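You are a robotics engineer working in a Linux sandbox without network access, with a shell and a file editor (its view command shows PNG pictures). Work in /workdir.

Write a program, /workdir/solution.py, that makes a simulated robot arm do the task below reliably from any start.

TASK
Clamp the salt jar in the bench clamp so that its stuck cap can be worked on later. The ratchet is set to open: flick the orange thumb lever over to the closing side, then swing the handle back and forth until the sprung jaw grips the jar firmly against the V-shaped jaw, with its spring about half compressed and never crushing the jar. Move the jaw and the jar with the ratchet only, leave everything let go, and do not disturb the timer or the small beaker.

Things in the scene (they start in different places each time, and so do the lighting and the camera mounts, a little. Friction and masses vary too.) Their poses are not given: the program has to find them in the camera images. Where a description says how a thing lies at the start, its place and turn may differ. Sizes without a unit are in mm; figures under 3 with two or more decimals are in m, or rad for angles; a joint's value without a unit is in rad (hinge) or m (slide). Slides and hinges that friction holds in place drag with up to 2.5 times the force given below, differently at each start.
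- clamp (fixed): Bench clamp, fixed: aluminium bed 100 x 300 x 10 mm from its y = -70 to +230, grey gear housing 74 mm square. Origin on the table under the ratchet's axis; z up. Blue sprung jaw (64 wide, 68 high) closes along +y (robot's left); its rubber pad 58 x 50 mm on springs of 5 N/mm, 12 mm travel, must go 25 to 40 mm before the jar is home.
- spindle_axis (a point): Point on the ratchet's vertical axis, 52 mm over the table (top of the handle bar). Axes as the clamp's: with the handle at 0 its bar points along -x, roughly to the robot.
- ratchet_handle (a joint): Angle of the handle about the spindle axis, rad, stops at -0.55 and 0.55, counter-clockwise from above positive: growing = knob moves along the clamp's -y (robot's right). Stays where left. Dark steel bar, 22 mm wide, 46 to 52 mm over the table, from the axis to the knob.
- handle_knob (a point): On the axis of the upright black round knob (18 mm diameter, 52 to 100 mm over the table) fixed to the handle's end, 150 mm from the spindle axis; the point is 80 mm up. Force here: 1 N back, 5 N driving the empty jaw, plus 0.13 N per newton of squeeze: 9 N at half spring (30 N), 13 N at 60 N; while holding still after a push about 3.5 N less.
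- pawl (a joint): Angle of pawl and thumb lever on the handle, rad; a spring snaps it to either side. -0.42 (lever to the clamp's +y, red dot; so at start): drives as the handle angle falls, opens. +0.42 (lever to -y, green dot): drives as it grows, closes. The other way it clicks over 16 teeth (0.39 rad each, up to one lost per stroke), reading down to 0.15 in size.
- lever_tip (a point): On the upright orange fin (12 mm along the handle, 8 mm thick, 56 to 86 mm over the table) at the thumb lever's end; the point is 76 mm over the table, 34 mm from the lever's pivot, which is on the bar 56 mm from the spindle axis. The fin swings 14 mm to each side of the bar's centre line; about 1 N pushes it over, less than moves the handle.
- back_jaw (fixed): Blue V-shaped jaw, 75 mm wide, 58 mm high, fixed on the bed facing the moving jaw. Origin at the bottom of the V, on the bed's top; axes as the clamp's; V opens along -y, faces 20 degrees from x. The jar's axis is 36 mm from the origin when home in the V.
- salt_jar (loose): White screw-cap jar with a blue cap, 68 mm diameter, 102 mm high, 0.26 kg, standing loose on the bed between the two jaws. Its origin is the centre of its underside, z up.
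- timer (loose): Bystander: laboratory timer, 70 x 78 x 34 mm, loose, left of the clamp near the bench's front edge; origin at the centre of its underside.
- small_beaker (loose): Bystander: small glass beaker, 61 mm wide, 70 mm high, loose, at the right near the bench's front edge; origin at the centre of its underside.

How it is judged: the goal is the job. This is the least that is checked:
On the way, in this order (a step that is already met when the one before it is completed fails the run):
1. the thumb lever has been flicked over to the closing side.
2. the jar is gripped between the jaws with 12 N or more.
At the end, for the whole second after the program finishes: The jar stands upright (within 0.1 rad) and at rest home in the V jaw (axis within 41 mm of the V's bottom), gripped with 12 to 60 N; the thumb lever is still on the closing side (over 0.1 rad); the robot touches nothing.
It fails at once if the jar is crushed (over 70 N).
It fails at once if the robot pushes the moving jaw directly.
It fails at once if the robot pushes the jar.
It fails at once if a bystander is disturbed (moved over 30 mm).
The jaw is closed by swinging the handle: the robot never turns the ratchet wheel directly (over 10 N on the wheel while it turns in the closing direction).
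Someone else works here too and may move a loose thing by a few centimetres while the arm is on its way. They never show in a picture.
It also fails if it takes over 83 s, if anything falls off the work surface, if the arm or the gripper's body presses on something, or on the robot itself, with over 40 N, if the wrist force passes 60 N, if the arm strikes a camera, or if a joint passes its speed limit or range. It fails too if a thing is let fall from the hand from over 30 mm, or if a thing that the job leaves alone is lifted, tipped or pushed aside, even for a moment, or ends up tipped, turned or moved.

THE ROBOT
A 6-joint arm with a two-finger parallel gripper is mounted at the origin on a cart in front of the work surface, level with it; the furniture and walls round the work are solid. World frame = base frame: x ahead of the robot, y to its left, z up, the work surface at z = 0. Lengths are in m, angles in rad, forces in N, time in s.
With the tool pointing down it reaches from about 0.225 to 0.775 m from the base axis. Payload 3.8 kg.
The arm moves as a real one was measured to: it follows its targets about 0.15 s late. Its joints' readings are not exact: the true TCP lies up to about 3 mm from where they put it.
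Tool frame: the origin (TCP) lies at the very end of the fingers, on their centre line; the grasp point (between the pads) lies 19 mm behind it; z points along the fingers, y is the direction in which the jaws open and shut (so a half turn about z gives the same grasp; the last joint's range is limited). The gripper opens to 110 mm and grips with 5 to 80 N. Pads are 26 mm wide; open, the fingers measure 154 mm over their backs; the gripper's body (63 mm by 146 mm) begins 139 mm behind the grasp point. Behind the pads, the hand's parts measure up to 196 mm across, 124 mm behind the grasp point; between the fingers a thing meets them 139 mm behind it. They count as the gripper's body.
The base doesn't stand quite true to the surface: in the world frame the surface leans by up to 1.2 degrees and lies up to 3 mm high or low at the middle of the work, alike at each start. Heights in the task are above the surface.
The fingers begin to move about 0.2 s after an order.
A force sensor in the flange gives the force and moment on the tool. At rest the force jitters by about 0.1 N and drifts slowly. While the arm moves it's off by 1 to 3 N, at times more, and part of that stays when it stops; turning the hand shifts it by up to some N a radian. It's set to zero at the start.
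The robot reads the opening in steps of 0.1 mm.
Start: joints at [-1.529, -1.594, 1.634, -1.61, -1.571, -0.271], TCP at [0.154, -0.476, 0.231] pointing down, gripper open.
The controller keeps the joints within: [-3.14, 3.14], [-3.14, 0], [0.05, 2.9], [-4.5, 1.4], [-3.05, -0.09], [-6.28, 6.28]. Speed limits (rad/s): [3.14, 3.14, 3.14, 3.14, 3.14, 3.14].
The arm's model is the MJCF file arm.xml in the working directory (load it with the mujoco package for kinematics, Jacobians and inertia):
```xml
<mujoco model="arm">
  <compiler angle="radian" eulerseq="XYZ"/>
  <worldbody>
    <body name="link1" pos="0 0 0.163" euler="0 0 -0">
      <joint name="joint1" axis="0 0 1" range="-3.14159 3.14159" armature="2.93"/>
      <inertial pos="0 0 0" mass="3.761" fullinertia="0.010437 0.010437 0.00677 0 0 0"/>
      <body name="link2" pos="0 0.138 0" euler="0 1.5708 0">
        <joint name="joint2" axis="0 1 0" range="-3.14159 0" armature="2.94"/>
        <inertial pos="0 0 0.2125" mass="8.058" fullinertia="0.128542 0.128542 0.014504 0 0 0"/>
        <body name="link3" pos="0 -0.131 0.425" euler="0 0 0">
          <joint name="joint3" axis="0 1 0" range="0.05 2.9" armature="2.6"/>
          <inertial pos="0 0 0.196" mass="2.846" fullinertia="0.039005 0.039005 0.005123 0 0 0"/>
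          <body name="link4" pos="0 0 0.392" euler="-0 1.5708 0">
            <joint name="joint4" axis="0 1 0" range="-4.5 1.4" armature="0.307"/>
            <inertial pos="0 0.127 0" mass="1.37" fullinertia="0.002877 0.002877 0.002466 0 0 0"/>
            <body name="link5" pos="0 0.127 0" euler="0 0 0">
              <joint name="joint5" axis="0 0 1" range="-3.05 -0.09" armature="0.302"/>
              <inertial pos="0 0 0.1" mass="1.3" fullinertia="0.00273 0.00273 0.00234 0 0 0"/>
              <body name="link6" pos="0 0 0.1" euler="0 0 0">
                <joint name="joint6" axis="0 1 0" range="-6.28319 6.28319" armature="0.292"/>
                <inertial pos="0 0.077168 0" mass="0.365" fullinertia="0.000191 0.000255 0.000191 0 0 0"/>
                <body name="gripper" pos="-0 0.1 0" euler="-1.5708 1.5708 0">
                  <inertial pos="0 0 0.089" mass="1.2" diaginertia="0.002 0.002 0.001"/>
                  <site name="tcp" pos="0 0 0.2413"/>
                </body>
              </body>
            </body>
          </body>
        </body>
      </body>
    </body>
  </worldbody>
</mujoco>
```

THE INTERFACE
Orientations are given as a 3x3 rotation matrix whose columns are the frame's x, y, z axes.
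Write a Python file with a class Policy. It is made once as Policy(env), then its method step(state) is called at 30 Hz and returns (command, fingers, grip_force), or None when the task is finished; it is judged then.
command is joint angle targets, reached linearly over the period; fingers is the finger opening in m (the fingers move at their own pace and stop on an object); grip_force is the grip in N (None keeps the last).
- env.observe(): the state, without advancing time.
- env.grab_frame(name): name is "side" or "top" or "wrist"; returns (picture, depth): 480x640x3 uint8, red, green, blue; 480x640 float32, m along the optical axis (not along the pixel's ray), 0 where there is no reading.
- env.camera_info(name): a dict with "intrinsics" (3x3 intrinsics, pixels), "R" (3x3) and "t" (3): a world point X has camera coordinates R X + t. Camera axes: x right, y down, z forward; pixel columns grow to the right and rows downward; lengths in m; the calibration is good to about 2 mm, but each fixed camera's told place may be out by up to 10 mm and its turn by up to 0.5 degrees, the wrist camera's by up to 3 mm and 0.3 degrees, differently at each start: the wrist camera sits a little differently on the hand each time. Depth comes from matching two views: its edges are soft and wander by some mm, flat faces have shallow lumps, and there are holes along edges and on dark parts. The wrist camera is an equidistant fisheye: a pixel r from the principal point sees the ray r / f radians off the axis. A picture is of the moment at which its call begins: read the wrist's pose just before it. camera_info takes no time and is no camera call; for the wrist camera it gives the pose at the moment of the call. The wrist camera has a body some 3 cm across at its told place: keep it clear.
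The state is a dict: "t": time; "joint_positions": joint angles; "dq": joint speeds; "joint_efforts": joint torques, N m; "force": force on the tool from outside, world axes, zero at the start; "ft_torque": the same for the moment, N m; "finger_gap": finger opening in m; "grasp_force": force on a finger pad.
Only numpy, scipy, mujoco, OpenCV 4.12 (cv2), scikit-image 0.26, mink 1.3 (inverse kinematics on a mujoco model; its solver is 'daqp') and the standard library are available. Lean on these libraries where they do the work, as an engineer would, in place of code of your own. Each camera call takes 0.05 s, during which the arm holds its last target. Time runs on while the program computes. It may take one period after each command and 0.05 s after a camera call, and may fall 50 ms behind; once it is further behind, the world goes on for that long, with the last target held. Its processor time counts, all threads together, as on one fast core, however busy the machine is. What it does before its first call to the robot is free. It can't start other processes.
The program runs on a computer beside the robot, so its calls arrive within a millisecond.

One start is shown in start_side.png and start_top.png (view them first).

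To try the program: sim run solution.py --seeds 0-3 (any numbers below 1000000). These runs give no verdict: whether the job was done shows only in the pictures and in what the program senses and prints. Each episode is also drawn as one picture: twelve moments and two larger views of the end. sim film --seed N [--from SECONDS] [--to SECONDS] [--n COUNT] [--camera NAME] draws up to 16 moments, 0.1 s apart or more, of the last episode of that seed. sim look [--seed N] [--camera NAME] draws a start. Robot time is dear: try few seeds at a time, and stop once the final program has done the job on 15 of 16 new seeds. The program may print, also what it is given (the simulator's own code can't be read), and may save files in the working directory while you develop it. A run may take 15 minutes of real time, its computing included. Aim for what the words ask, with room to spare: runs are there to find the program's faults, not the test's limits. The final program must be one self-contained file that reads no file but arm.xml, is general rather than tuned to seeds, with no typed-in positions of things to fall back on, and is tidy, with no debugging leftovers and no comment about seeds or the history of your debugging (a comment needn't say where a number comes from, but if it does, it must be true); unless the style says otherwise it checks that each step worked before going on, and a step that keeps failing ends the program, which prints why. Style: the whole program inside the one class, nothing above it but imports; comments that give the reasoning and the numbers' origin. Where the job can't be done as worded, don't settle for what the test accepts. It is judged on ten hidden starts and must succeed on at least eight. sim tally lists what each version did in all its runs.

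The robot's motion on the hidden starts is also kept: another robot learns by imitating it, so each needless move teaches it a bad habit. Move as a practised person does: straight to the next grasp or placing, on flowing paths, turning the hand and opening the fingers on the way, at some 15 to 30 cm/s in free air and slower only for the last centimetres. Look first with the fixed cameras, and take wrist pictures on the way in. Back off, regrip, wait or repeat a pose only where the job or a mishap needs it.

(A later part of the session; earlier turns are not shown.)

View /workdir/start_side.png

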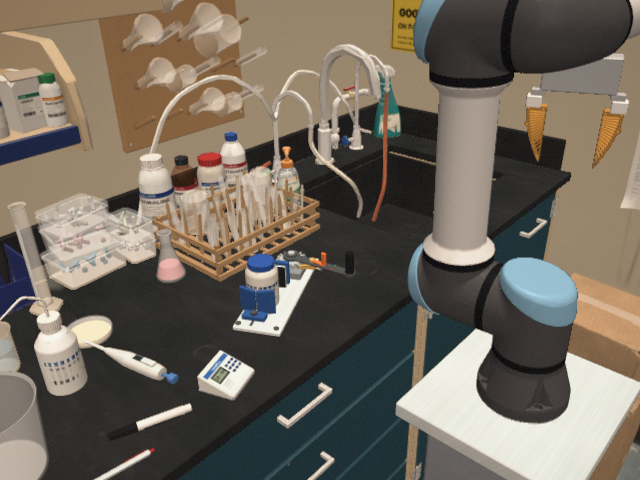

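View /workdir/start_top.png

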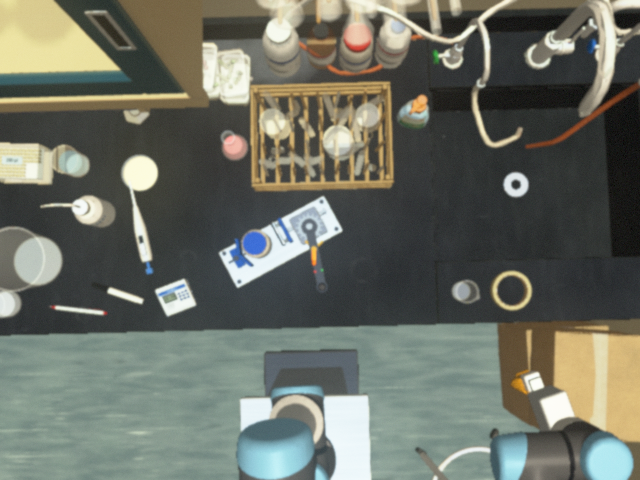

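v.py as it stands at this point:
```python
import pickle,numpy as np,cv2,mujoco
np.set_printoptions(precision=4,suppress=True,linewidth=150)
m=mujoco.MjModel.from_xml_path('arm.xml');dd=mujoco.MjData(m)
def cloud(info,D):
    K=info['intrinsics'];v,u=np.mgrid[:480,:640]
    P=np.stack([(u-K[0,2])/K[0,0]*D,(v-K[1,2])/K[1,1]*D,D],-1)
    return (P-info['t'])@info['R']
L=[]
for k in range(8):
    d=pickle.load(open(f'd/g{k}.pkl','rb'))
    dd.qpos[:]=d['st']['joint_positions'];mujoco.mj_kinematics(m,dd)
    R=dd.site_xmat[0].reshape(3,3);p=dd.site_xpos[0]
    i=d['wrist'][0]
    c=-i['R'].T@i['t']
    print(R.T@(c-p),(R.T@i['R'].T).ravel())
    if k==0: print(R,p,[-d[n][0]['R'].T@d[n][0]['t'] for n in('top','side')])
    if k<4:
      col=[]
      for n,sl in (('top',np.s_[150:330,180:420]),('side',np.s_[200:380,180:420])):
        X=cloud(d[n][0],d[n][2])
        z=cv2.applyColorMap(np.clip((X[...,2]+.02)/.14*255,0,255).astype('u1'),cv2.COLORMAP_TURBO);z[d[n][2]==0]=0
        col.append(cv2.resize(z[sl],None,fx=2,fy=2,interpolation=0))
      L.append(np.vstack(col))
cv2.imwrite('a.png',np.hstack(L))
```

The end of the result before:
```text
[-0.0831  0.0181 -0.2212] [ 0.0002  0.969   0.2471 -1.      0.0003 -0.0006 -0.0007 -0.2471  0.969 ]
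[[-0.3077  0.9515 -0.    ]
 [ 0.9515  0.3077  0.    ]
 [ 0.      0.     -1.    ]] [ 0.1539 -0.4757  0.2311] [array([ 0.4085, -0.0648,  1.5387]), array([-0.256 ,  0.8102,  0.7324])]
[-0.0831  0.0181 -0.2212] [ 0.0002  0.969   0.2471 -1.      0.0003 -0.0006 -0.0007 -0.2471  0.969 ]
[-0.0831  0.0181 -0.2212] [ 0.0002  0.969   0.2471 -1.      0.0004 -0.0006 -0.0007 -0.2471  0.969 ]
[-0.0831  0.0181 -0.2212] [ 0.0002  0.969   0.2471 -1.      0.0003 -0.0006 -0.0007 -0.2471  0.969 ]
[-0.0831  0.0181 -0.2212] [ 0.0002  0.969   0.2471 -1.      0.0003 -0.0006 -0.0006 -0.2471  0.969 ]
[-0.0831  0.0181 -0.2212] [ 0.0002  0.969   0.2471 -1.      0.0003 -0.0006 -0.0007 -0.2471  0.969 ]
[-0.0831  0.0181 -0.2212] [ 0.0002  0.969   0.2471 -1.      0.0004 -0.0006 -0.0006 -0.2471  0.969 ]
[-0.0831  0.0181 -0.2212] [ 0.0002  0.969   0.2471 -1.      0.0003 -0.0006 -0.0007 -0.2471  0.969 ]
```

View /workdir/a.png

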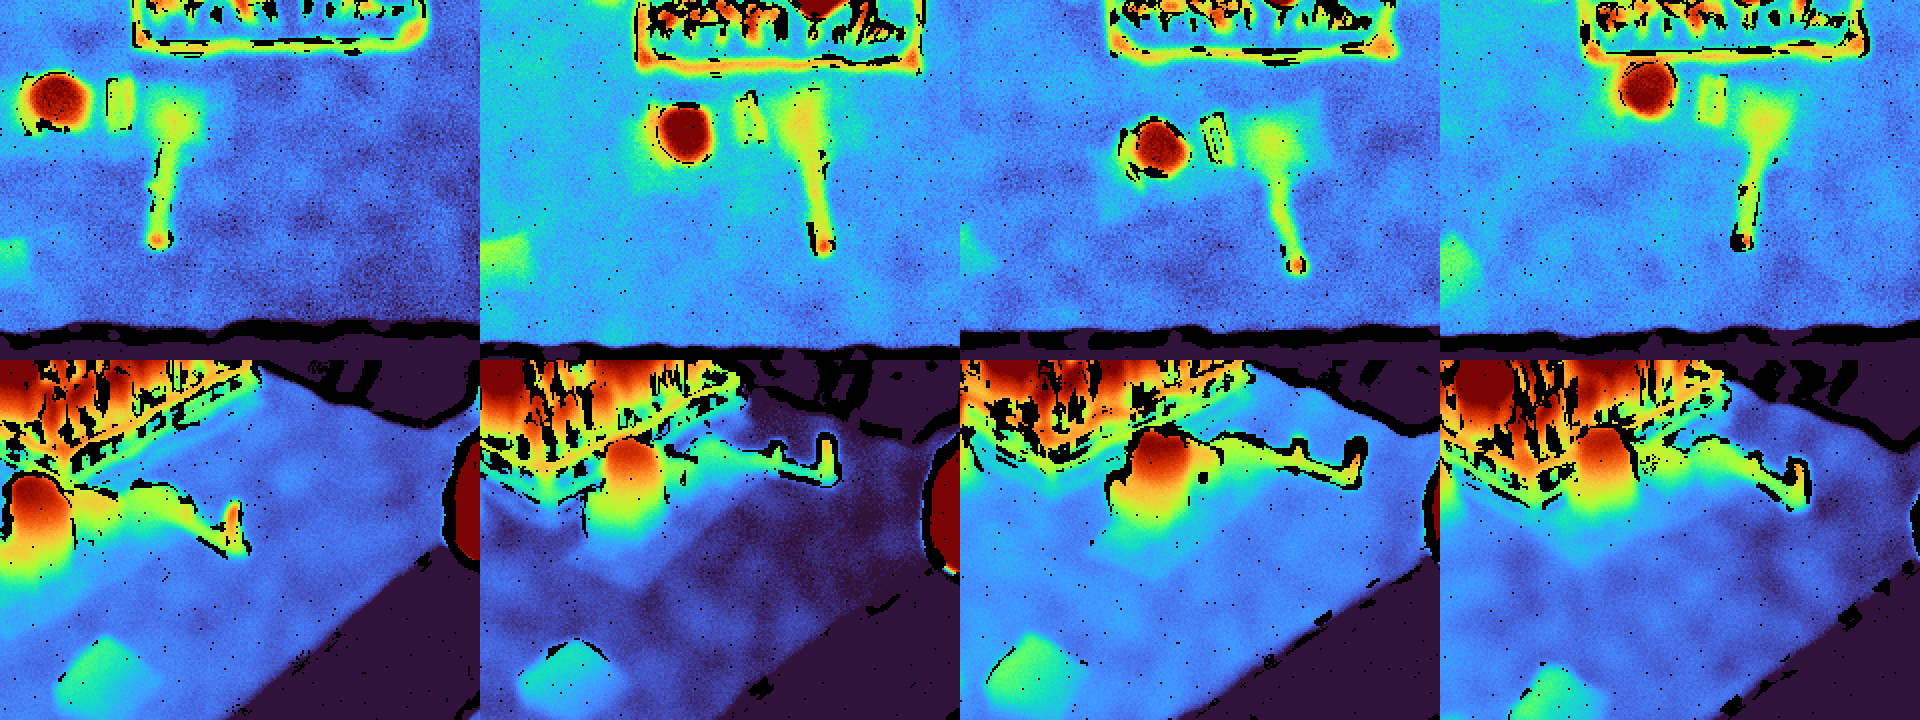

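```bash
cd /workdir; cat > probe.py <<'E'
import numpy as np, pickle, os, mujoco, cv2
from scipy.spatial.transform import Rotation as Rot
def project(info,X,fish):
    P=X@info['R'].T+info['t'];K=info['intrinsics']
    if fish:
        r=np.hypot(P[...,0],P[...,1])+1e-9;s=np.arctan2(r,P[...,2])/r
    else: s=1/P[...,2]
    return np.stack([K[0,0]*P[...,0]*s+K[0,2],K[1,1]*P[...,1]*s+K[1,2]],-1)
def coarse(info,im,D):
    xs=np.arange(.25,.8,.002);ys=np.arange(-.4,.4,.002)
    X=np.stack(list(np.meshgrid(xs,ys))+[np.full((len(ys),len(xs)),.01)],-1)
    uv=project(info,X,False).astype('f4')
    o=cv2.remap(im,uv[...,0],uv[...,1],1)
    m=(o.min(-1)>165).astype('u1')
    m=cv2.morphologyEx(m,cv2.MORPH_CLOSE,np.ones((5,5)))
    best=None
    for c in cv2.findContours(m,cv2.RETR_EXTERNAL,cv2.CHAIN_APPROX_NONE)[0]:
        (cx,cy),(w,h),a=cv2.minAreaRect(c)
        e=abs(max(w,h)-150)+abs(min(w,h)-50)
        if best is None or e<best[0]: best=(e,cx,cy,w,h,a)
    e,cx,cy,w,h,a=best
    a=np.radians(a+(90 if w>h else 0));a=(a+np.pi/2)%np.pi-np.pi/2
    c=np.array([xs[0]+cx*.002,ys[0]+cy*.002])-.08*np.array([-np.sin(a),np.cos(a)])
    return e,c,a
class Policy:
    def __init__(s, env):
        s.env=env;s.m=mujoco.MjModel.from_xml_path('arm.xml');s.d=mujoco.MjData(s.m);s.g=s.run()
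    def fk(s,q):
        s.d.qpos[:]=q;mujoco.mj_kinematics(s.m,s.d);mujoco.mj_comPos(s.m,s.d)
        return s.d.site_xpos[0].copy(),s.d.site_xmat[0].reshape(3,3).copy()
    def ik(s,p,R,q):
        q=q.copy();J=np.zeros((6,6))
        for _ in range(30):
            pp,RR=s.fk(q);e=np.r_[p-pp,Rot.from_matrix(R@RR.T).as_rotvec()]
            if np.linalg.norm(e)<1e-6:break
            mujoco.mj_jacSite(s.m,s.d,J[:3],J[3:],0);q+=np.clip(np.linalg.solve(J,e),-.3,.3)
        return q
    def step(s,st):
        s.st=st;return next(s.g,None)
    def run(s):
        out={}
        i=s.env.camera_info('top');out['top']=(i,)+tuple(s.env.grab_frame('top'))
        e,c,a=coarse(*out['top']);print(e,c,a);out['c']=(c,a)
        q=s.st['joint_positions'];out['w']=[]
        for r,z,da,T,tilt in ((.09,.22,0,2.5,0),(.09,.15,0,.7,0),(.15,.125,0,.7,0)):
            u=-np.array([np.cos(a+da),np.sin(a+da),0]);zz=np.array([0,0,-1.])
            R=np.c_[u,np.cross(zz,u),zz]
            q1=s.ik(np.r_[c,z]+r*u,R,q);n=int(T*30)
            for k in range(1,n+1):
                x=k/n;yield q+(q1-q)*x**3*(10-15*x+6*x*x),.05,20
                if T>2 and k==55:
                    i=s.env.camera_info('wrist');out['w'].append((i,)+tuple(s.env.grab_frame('wrist')))
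            q=q1
            for k in range(8): yield q,.05,20
            i=s.env.camera_info('wrist');out['w'].append((i,)+tuple(s.env.grab_frame('wrist')))
        i=s.env.camera_info('side');out['side']=(i,)+tuple(s.env.grab_frame('side'))
        pickle.dump(out,open(f'd/p{int(c[0]*1e3)}_{int(c[1]*1e3)}.pkl','wb'))
E
python3 -c "
from probe import *
for k in range(8):
    d=pickle.load(open(f'd/g{k}.pkl','rb'));print(coarse(*d['top']))
"
```

```text
(3.0000228881835938, array([0.58399997, 0.077     ]), np.float64(0.0))
(2.164520263671875, array([ 0.60939592, -0.08944487]), np.float64(0.18534795580721752))
(1.4676361083984375, array([ 0.56427721, -0.09367972]), np.float64(0.20707267575478205))
(1.7175216674804688, array([ 0.59960485, -0.10337099]), np.float64(-0.16514874446632088))
(1.4483566284179688, array([ 0.60131676, -0.10166575]), np.float64(-0.049958372046850386))
(2.092742919921875, array([6.06171108e-01, 8.29428131e-05]), np.float64(-0.1076898455253712))
(1.1215667724609375, array([ 0.60777745, -0.00295148]), np.float64(0.15074638593592904))
(0.9998817443847656, array([ 0.52922243, -0.16323054]), np.float64(0.19999296160242896))
```

```bash
cd /workdir; sim run probe.py --seeds 0-3; cat > v.py <<'E'
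import pickle,numpy as np,cv2,glob
L=[]
for f in sorted(glob.glob('d/p*.pkl'))[:3]:
    d=pickle.load(open(f,'rb'))
    L.append(np.hstack([w[1] for w in d['w']]))
cv2.imwrite('a.png',np.vstack(L)[...,::-1])
E
python3 v.py
```

View /workdir/a.png

```text
seed 0: ran (6.3 s)
  peaks (forces smoothed over 0.04 s; joint_speed as a share of its limit): {'wrist_N': 2.33, 'joint_speed': 0.25}
  printed:
    2.164520263671875 [ 0.60939592 -0.08944487] 0.18534795580721752
seed 1: ran (6.3 s)
  peaks (forces smoothed over 0.04 s; joint_speed as a share of its limit): {'wrist_N': 2.98, 'joint_speed': 0.33}
  printed:
    3.0000228881835938 [0.58399997 0.077     ] 0.0
seed 2: ran (6.3 s)
  peaks (forces smoothed over 0.04 s; joint_speed as a share of its limit): {'wrist_N': 2.34, 'joint_speed': 0.26}
  printed:
    1.7175216674804688 [ 0.59960485 -0.10337099] -0.16514874446632088
seed 3: ran (6.3 s)
  peaks (forces smoothed over 0.04 s; joint_speed as a share of its limit): {'wrist_N': 2.12, 'joint_speed': 0.24}
  printed:
    1.4676361083984375 [ 0.56427721 -0.09367972] 0.20707267575478205
seed 0 drawn, picture: /workdir/pics/film_12_0.png
seed 1 drawn, picture: /workdir/pics/film_12_1.png
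seed 2 drawn, picture: /workdir/pics/film_12_2.png
seed 3 drawn, picture: /workdir/pics/film_12_3.png
4 run
```

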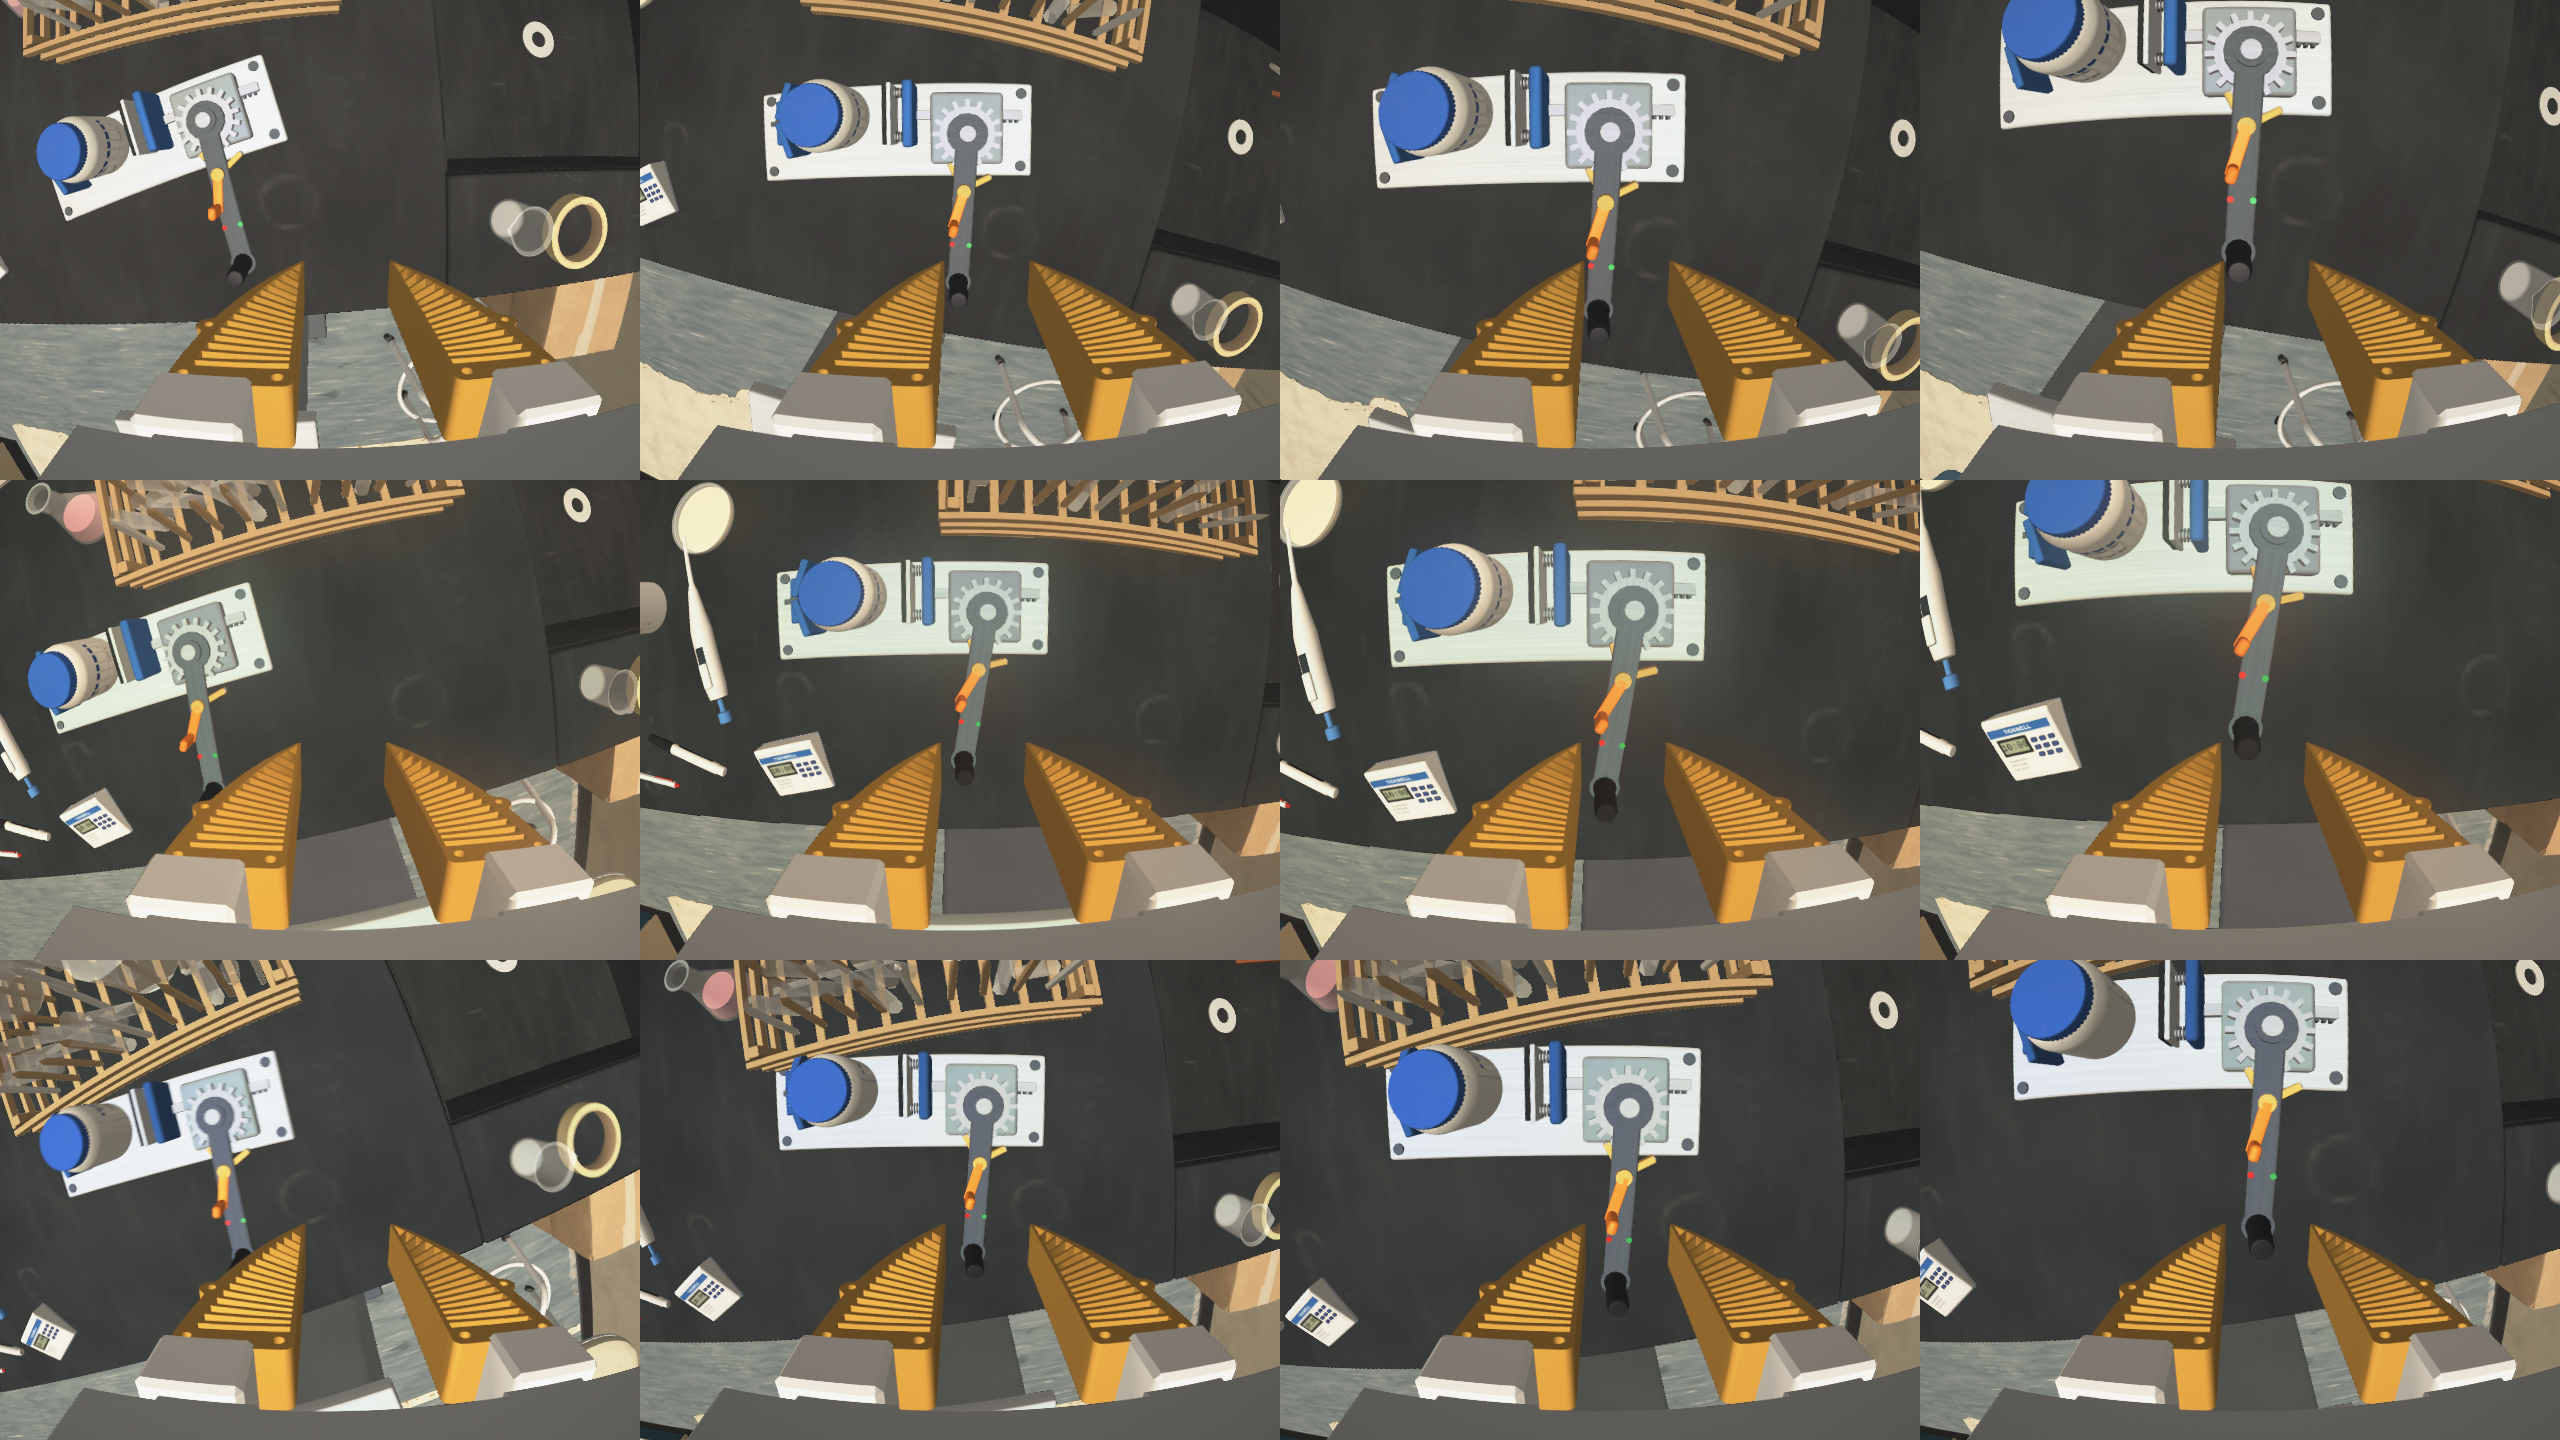

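```bash
cd /workdir; cat > v.py <<'E'
from probe import *
import glob
np.set_printoptions(precision=4,suppress=True,linewidth=150)
def cloud(info,D):
    K=info['intrinsics'];v,u=np.mgrid[:480,:640]
    x=(u-K[0,2])/K[0,0];y=(v-K[1,2])/K[1,1];r=np.hypot(x,y)+1e-9;s=np.tan(r)/r
    return (np.stack([x*s*D,y*s*D,D],-1)-info['t'])@info['R']
L=[]
for f in sorted(glob.glob('d/p*.pkl')):
    d=pickle.load(open(f,'rb'));c,a=d['c']
    Rz=Rot.from_euler('z',a).as_matrix()
    for j,(i,im,D) in enumerate(d['w']):
        X=(cloud(i,D)-np.r_[c,0])@Rz
        m=(D>0)&(abs(X[...,2])<.02)&(X[...,0]>-.17)&(X[...,0]<.06)&(abs(X[...,1]-.03)<.25)&(im.max(-1)<110)
        P=X[m]
        for _ in range(4):
            A=np.c_[P[:,:2],np.ones(len(P))];co=np.linalg.lstsq(A,P[:,2],rcond=None)[0];r=A@co-P[:,2];P=P[abs(r)<2.5*r.std()]
        mb=(D>0)&(abs(X[...,2]-.01)<.012)&(abs(X[...,0])<.06)&(im.min(-1)>190)
        B=X[mb]
        print(f,j,Rz[:2,:2]@co[:2],co[2].round(4),r.std().round(4),len(P),'bed',np.median(B[:,2]-B[:,:2]@co[:2]-co[2]).round(4))
        if j==2:
            row=[]
            for z in (.01,.052,.078):
                xs=np.arange(.07,-.18,-.0005);ys=np.arange(.25,-.09,-.0005)
                Y,Xx=np.meshgrid(ys,xs);G=np.stack([Xx,Y,z+co[0]*Xx+co[1]*Y+co[2]],-1)@Rz.T+np.r_[c,0]
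                uv=project(i,G,True).astype('f4');row.append(cv2.remap(im,uv[...,0],uv[...,1],cv2.INTER_CUBIC))
            L.append(np.hstack(row))
cv2.imwrite('a.png',np.vstack(L[:3])[...,::-1])
d=pickle.load(open(f,'rb'))
i,im,D=d['w'][2];X=cloud(i,D);z=cv2.applyColorMap(np.clip((X[...,2]+.01)/.13*255,0,255).astype('u1'),cv2.COLORMAP_TURBO);z[D==0]=0
cv2.imwrite('b.png',cv2.resize(np.hstack([im[40:360,80:420,::-1],z[40:360,80:420]]),None,fx=3,fy=3,interpolation=cv2.INTER_CUBIC))
E
python3 v.py
```

View /workdir/a.png

View /workdir/b.png

```text
d/p564_-93.pkl 0 [0.0125 0.0089] 0.0038 0.0009 51416 bed 0.01
d/p564_-93.pkl 1 [0.0138 0.0085] 0.0043 0.0009 50355 bed 0.0099
d/p564_-93.pkl 2 [0.0129 0.008 ] 0.0041 0.0008 63404 bed 0.01
d/p564_-93.pkl 3 [0.0126 0.0081] 0.0039 0.0008 79761 bed 0.01
d/p583_77.pkl 0 [0.0143 0.0083] 0.0063 0.0009 43536 bed 0.0099
d/p583_77.pkl 1 [0.0153 0.0085] 0.0069 0.0009 48959 bed 0.01
d/p583_77.pkl 2 [0.0155 0.0084] 0.0067 0.0008 61233 bed 0.0099
d/p583_77.pkl 3 [0.0148 0.0083] 0.0066 0.0008 77859 bed 0.01
d/p599_-103.pkl 0 [0.0127 0.0044] 0.0004 0.0009 46407 bed 0.0102
d/p599_-103.pkl 1 [0.015 0.004] 0.0015 0.0009 48147 bed 0.0102
d/p599_-103.pkl 2 [0.0154 0.004 ] 0.0017 0.0008 60272 bed 0.01
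d/p599_-103.pkl 3 [0.0145 0.0041] 0.0018 0.0008 75886 bed 0.01
d/p609_-89.pkl 0 [0.0136 0.0105] 0.0041 0.0009 48071 bed 0.01
d/p609_-89.pkl 1 [0.0136 0.0101] 0.0044 0.0009 48230 bed 0.0101
d/p609_-89.pkl 2 [0.0135 0.0101] 0.0043 0.0008 60018 bed 0.01
d/p609_-89.pkl 3 [0.0133 0.01  ] 0.0042 0.0008 75239 bed 0.01
```

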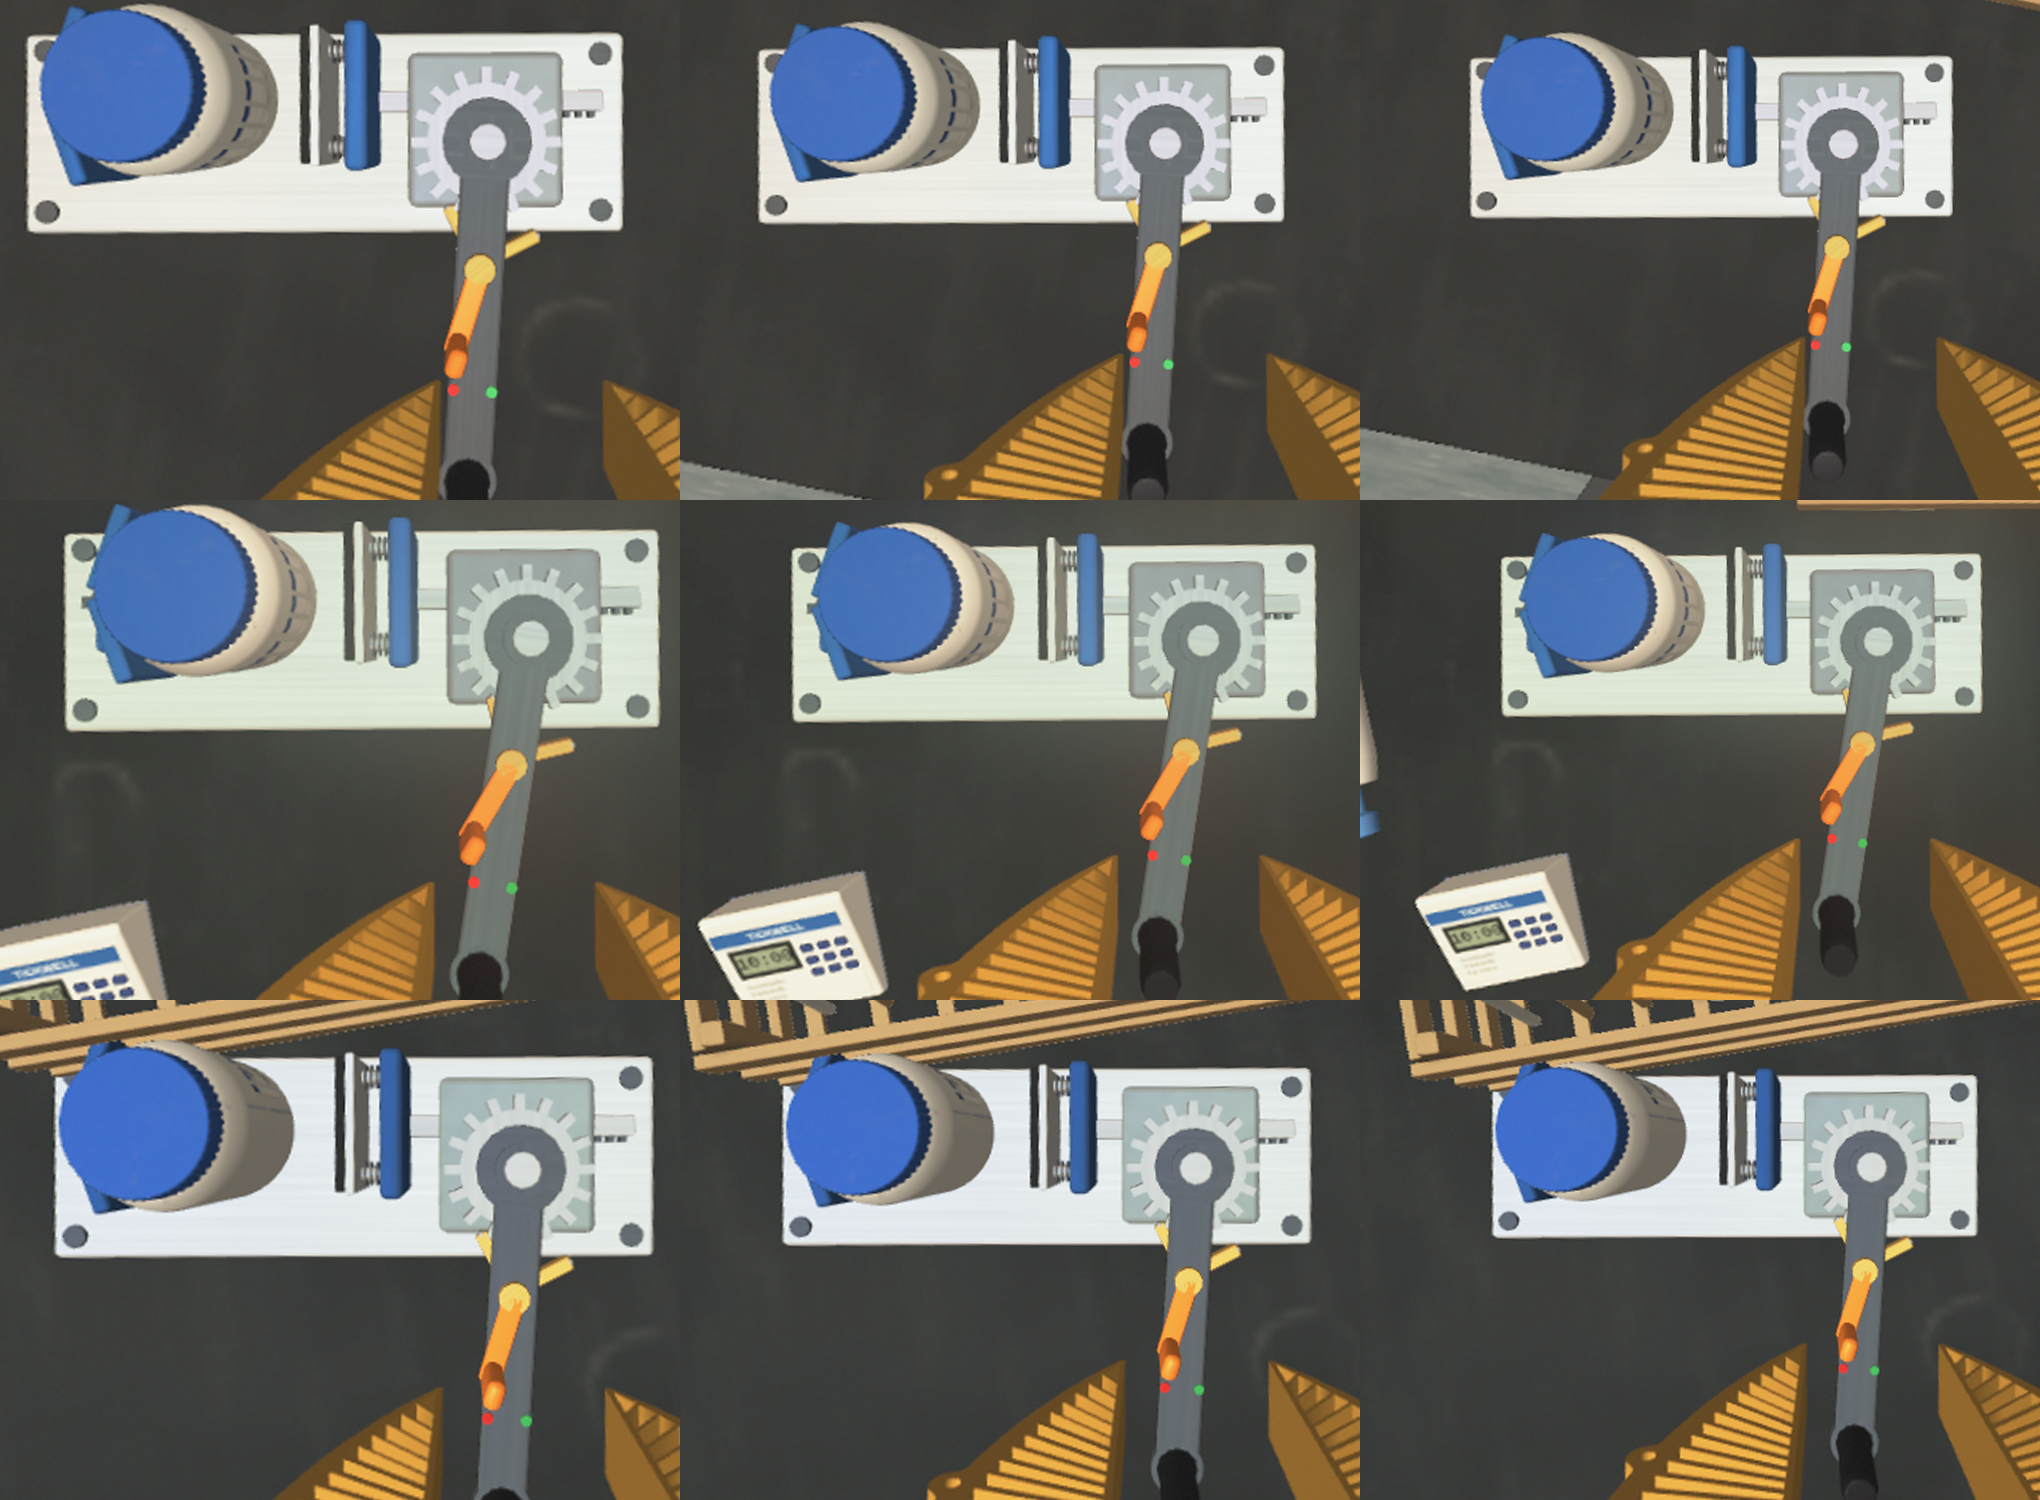

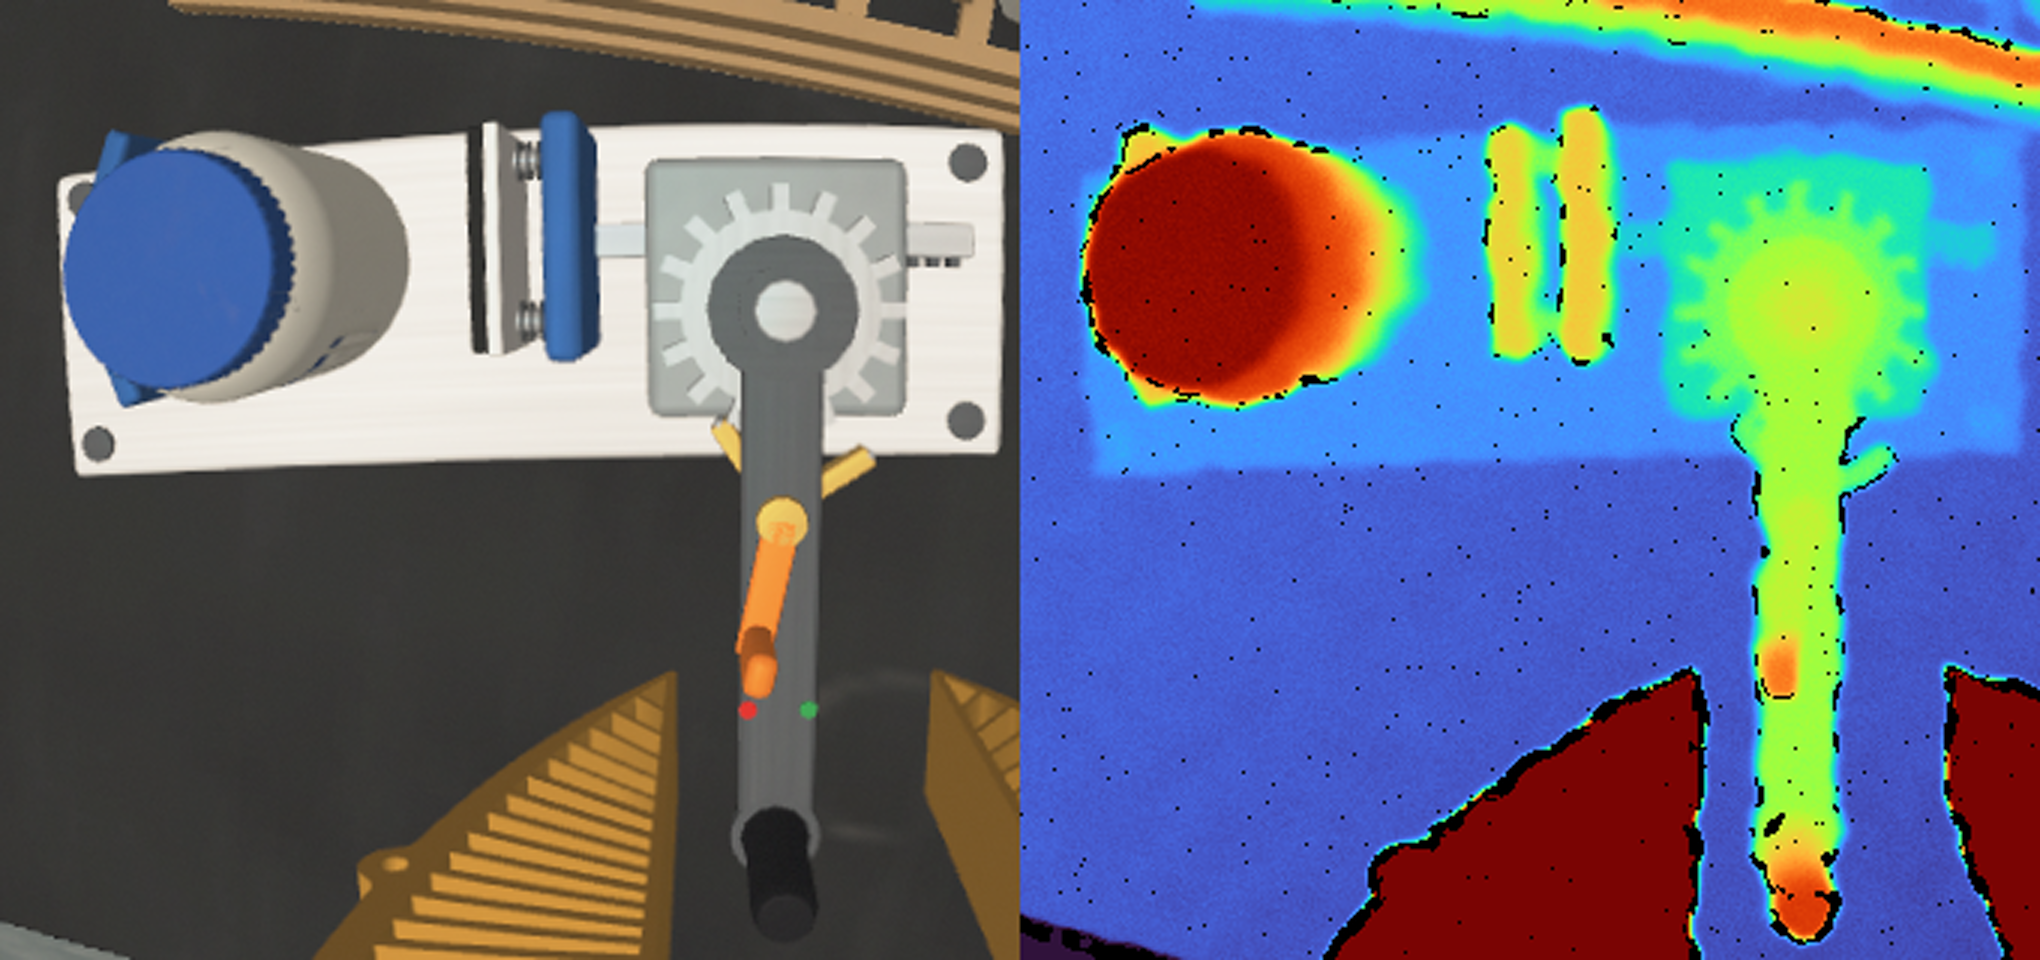

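```bash
cd /workdir; cat > v2.py <<'E'
from probe import *
import glob
from scipy.optimize import least_squares
np.set_printoptions(precision=1,suppress=True,linewidth=170)
def cloud(info,D):
    K=info['intrinsics'];v,u=np.mgrid[:480,:640]
    x=(u-K[0,2])/K[0,0];y=(v-K[1,2])/K[1,1];r=np.hypot(x,y)+1e-9;s=np.tan(r)/r
    return (np.stack([x*s*D,y*s*D,D],-1)-info['t'])@info['R']
def ortho(i,im,R,o,xs,ys,z):
    Y,X=np.meshgrid(ys,xs);uv=project(i,np.stack([X,Y,X*0+z],-1)@R.T+o,True).astype('f4');return cv2.remap(im,uv[...,0],uv[...,1],1),X,Y
L=[]
for f in sorted(glob.glob('d/p*.pkl')):
    d=pickle.load(open(f,'rb'));c,a=d['c']
    for j,(i,im,D) in enumerate(d['w'][:3]):
        R=Rot.from_euler('z',a).as_matrix();o=np.r_[c,0]
        W=cloud(i,D);X=(W-o)@R
        m=(D>0)&(abs(X[...,2])<.02)&(X[...,0]>-.17)&(X[...,0]<.06)&(abs(X[...,1]-.03)<.25)&(im.max(-1)<110)
        P=X[m]
        for _ in range(4):
            A=np.c_[P[:,:2],np.ones(len(P))];co=np.linalg.lstsq(A,P[:,2],rcond=None)[0];r=A@co-P[:,2];P=P[abs(r)<2.5*r.std()]
        o=o+[0,0,co[2]];R=R@Rot.from_rotvec([co[1],-co[0],0]).as_matrix()
        O,X,Y=ortho(i,im,R,o,np.arange(-.08,.09,.0005),np.arange(-.1,.26,.0005),.01)
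        mk=(O.min(-1)>140).astype('u1');C=max(cv2.findContours(mk,0,1)[0],key=len)[:,0];P=np.c_[X[C[:,1],C[:,0]],Y[C[:,1],C[:,0]]]
        def res(p):
            Q=(P-p[:2])@Rot.from_euler('z',p[2]).as_matrix()[:2,:2]
            return np.maximum(abs(Q[:,0])-p[3],abs(Q[:,1]-.08)-p[4])
        p=least_squares(res,[0,0,0,.05,.15],loss='cauchy',f_scale=.001).x
        o=o+R@np.r_[p[:2],0];R=R@Rot.from_euler('z',p[2]).as_matrix()
        Xc=(W-o)@R
        O,X,Y=ortho(i,im,R,o,np.arange(-.14,.04,.00025),np.arange(-.06,.06,.00025),.053);O=O.astype(int)
        g=(O[...,1]-np.maximum(O[...,0],O[...,2]))>40;rd=(O[...,0]-O[...,1]>100)&(abs(O[...,1]-O[...,2])<25)
        G=np.array([X[g].mean(),Y[g].mean()]);Rd=np.array([X[rd].mean(),Y[rd].mean()])
        O,X,Y=ortho(i,im,R,o,np.arange(-.03,.03,.00025),np.arange(-.03,.03,.00025),.058)
        n,lab,st,cen=cv2.connectedComponentsWithStats((O.min(-1)>170).astype('u1'));k=lab[100,120];H=np.array([X[lab==k].mean(),Y[lab==k].mean()])
        hz=np.median(Xc[(np.hypot(Xc[...,0]-H[0],Xc[...,1]-H[1])<.004)&(D>0)][:,2])
        print(f,j,p*1e3,'hub',H*1e3,round(hz*1e3,1),'dots',np.array([np.linalg.norm((G+Rd)/2-H),np.linalg.norm(G-Rd)])*1e3)
        if j==1:
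            import matplotlib;matplotlib.use('Agg');import matplotlib.pyplot as plt
            L.append((Xc,im,D,[ortho(i,im,R,o,np.arange(.07,-.05,-.00025),np.arange(.24,.03,-.00025),z)[0] for z in (.068,.078)]))
cv2.imwrite('a.png',np.vstack([np.hstack(l[3]) for l in L[:3]])[...,::-1])
fig,ax=plt.subplots(3,1,figsize=(16,13))
for k in range(3):
    Xc,im,D,_=L[k];m=(D>0)&(Xc[...,0]>-.03)&(Xc[...,0]<.04)&(Xc[...,1]>.03)&(Xc[...,1]<.24)
    ax[k].scatter(Xc[m][:,1],Xc[m][:,2],c=im[m]/255,s=4);ax[k].set_facecolor('pink');ax[k].grid();ax[k].invert_xaxis()
plt.tight_layout();plt.savefig('b.png')
E
python3 v2.py
python3 - <<'E'
import numpy as np
from scipy.spatial.transform import Rotation as Rot
Rc=np.array([0.0002,0.969,0.2471,-1.,0.0003,-0.0006,-0.0007,-0.2471,0.969]).reshape(3,3);c=np.array([-0.0831,0.0181,-0.2212])
for tilt,dl in((0,0),(.2,0),(.3,0),(0,-.3),(0,-.5),(.2,-.25),(.3,-.2)):
  print(tilt,dl)
  for a in(-.4,0,.48):
    p=np.array([-.15*np.cos(a),-.15*np.sin(a),.066]);R=Rot.from_euler('z',a+dl).as_matrix()@np.diag([-1,1,-1.])@Rot.from_euler('y',-tilt).as_matrix()
    o=[]
    for X in([-.005,.085,.075],[-.005,.125,.075],[.02,.125,.075]):
        P=Rc.T@(R.T@(X-p)-c);r=np.hypot(*P[:2]);o.append((P[:2]/r*np.arctan2(r,P[2])*400+[317,238]).round())
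    print('  ',a,*o)
E
```

```text
d/p564_-93.pkl 0 [  3.1   6.8   4.8  49.1 148.7] hub [-4.5  1.4] 59.6 dots [110.  17.]
d/p564_-93.pkl 1 [ 20.9   7.6   4.3  31.9 148.5] hub [-2.5  0.6] 49.8 dots [129.1  17.1]
0 0
   -0.4 [208.  87.] [146. 120.] [130.  82.]
   0 [194.  31.] [128.  40.] [130.  -0.]
   0.48 [209. -35.] [153. -53.] [175. -86.]
0.2 0
   -0.4 [218.  92.] [159. 121.] [147.  87.]
   0 [207.  44.] [148.  51.] [152.  17.]
   0.48 [223. -10.] [175. -26.] [195. -52.]
0.3 0
   -0.4 [222.  97.] [164. 124.] [154.  92.]
   0 [213.  53.] [156.  59.] [161.  28.]
   0.48 [229.   4.] [183. -11.] [203. -35.]
0 -0.3
   -0.4 [158. 141.] [113. 188.] [ 89. 158.]
   0 [129.  93.] [ 75. 120.] [65. 83.]
   0.48 [123.  27.] [69. 27.] [ 78. -10.]
0 -0.5
   -0.4 [137. 182.] [105. 235.] [ 77. 211.]
   0 [100. 142.] [ 56. 178.] [ 40. 145.]
   0.48 [82. 80.] [33. 91.] [33. 54.]
0.2 -0.25
   -0.4 [176. 131.] [127. 173.] [107. 143.]
   0 [154.  87.] [ 99. 108.] [95. 74.]
   0.48 [156.  30.] [106.  27.] [119.  -5.]
0.3 -0.2
   -0.4 [188. 125.] [137. 163.] [121. 133.]
   0 [170.  83.] [116. 100.] [115.  68.]
   0.48 [177.  31.] [129.  25.] [143.  -2.]
Traceback (most recent call last):
  File "/workdir/v2.py", line 38, in <module>
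    import matplotlib;matplotlib.use('Agg');import matplotlib.pyplot as plt
    ^^^^^^^^^^^^^^^^^
ModuleNotFoundError: No module named 'matplotlib'
```

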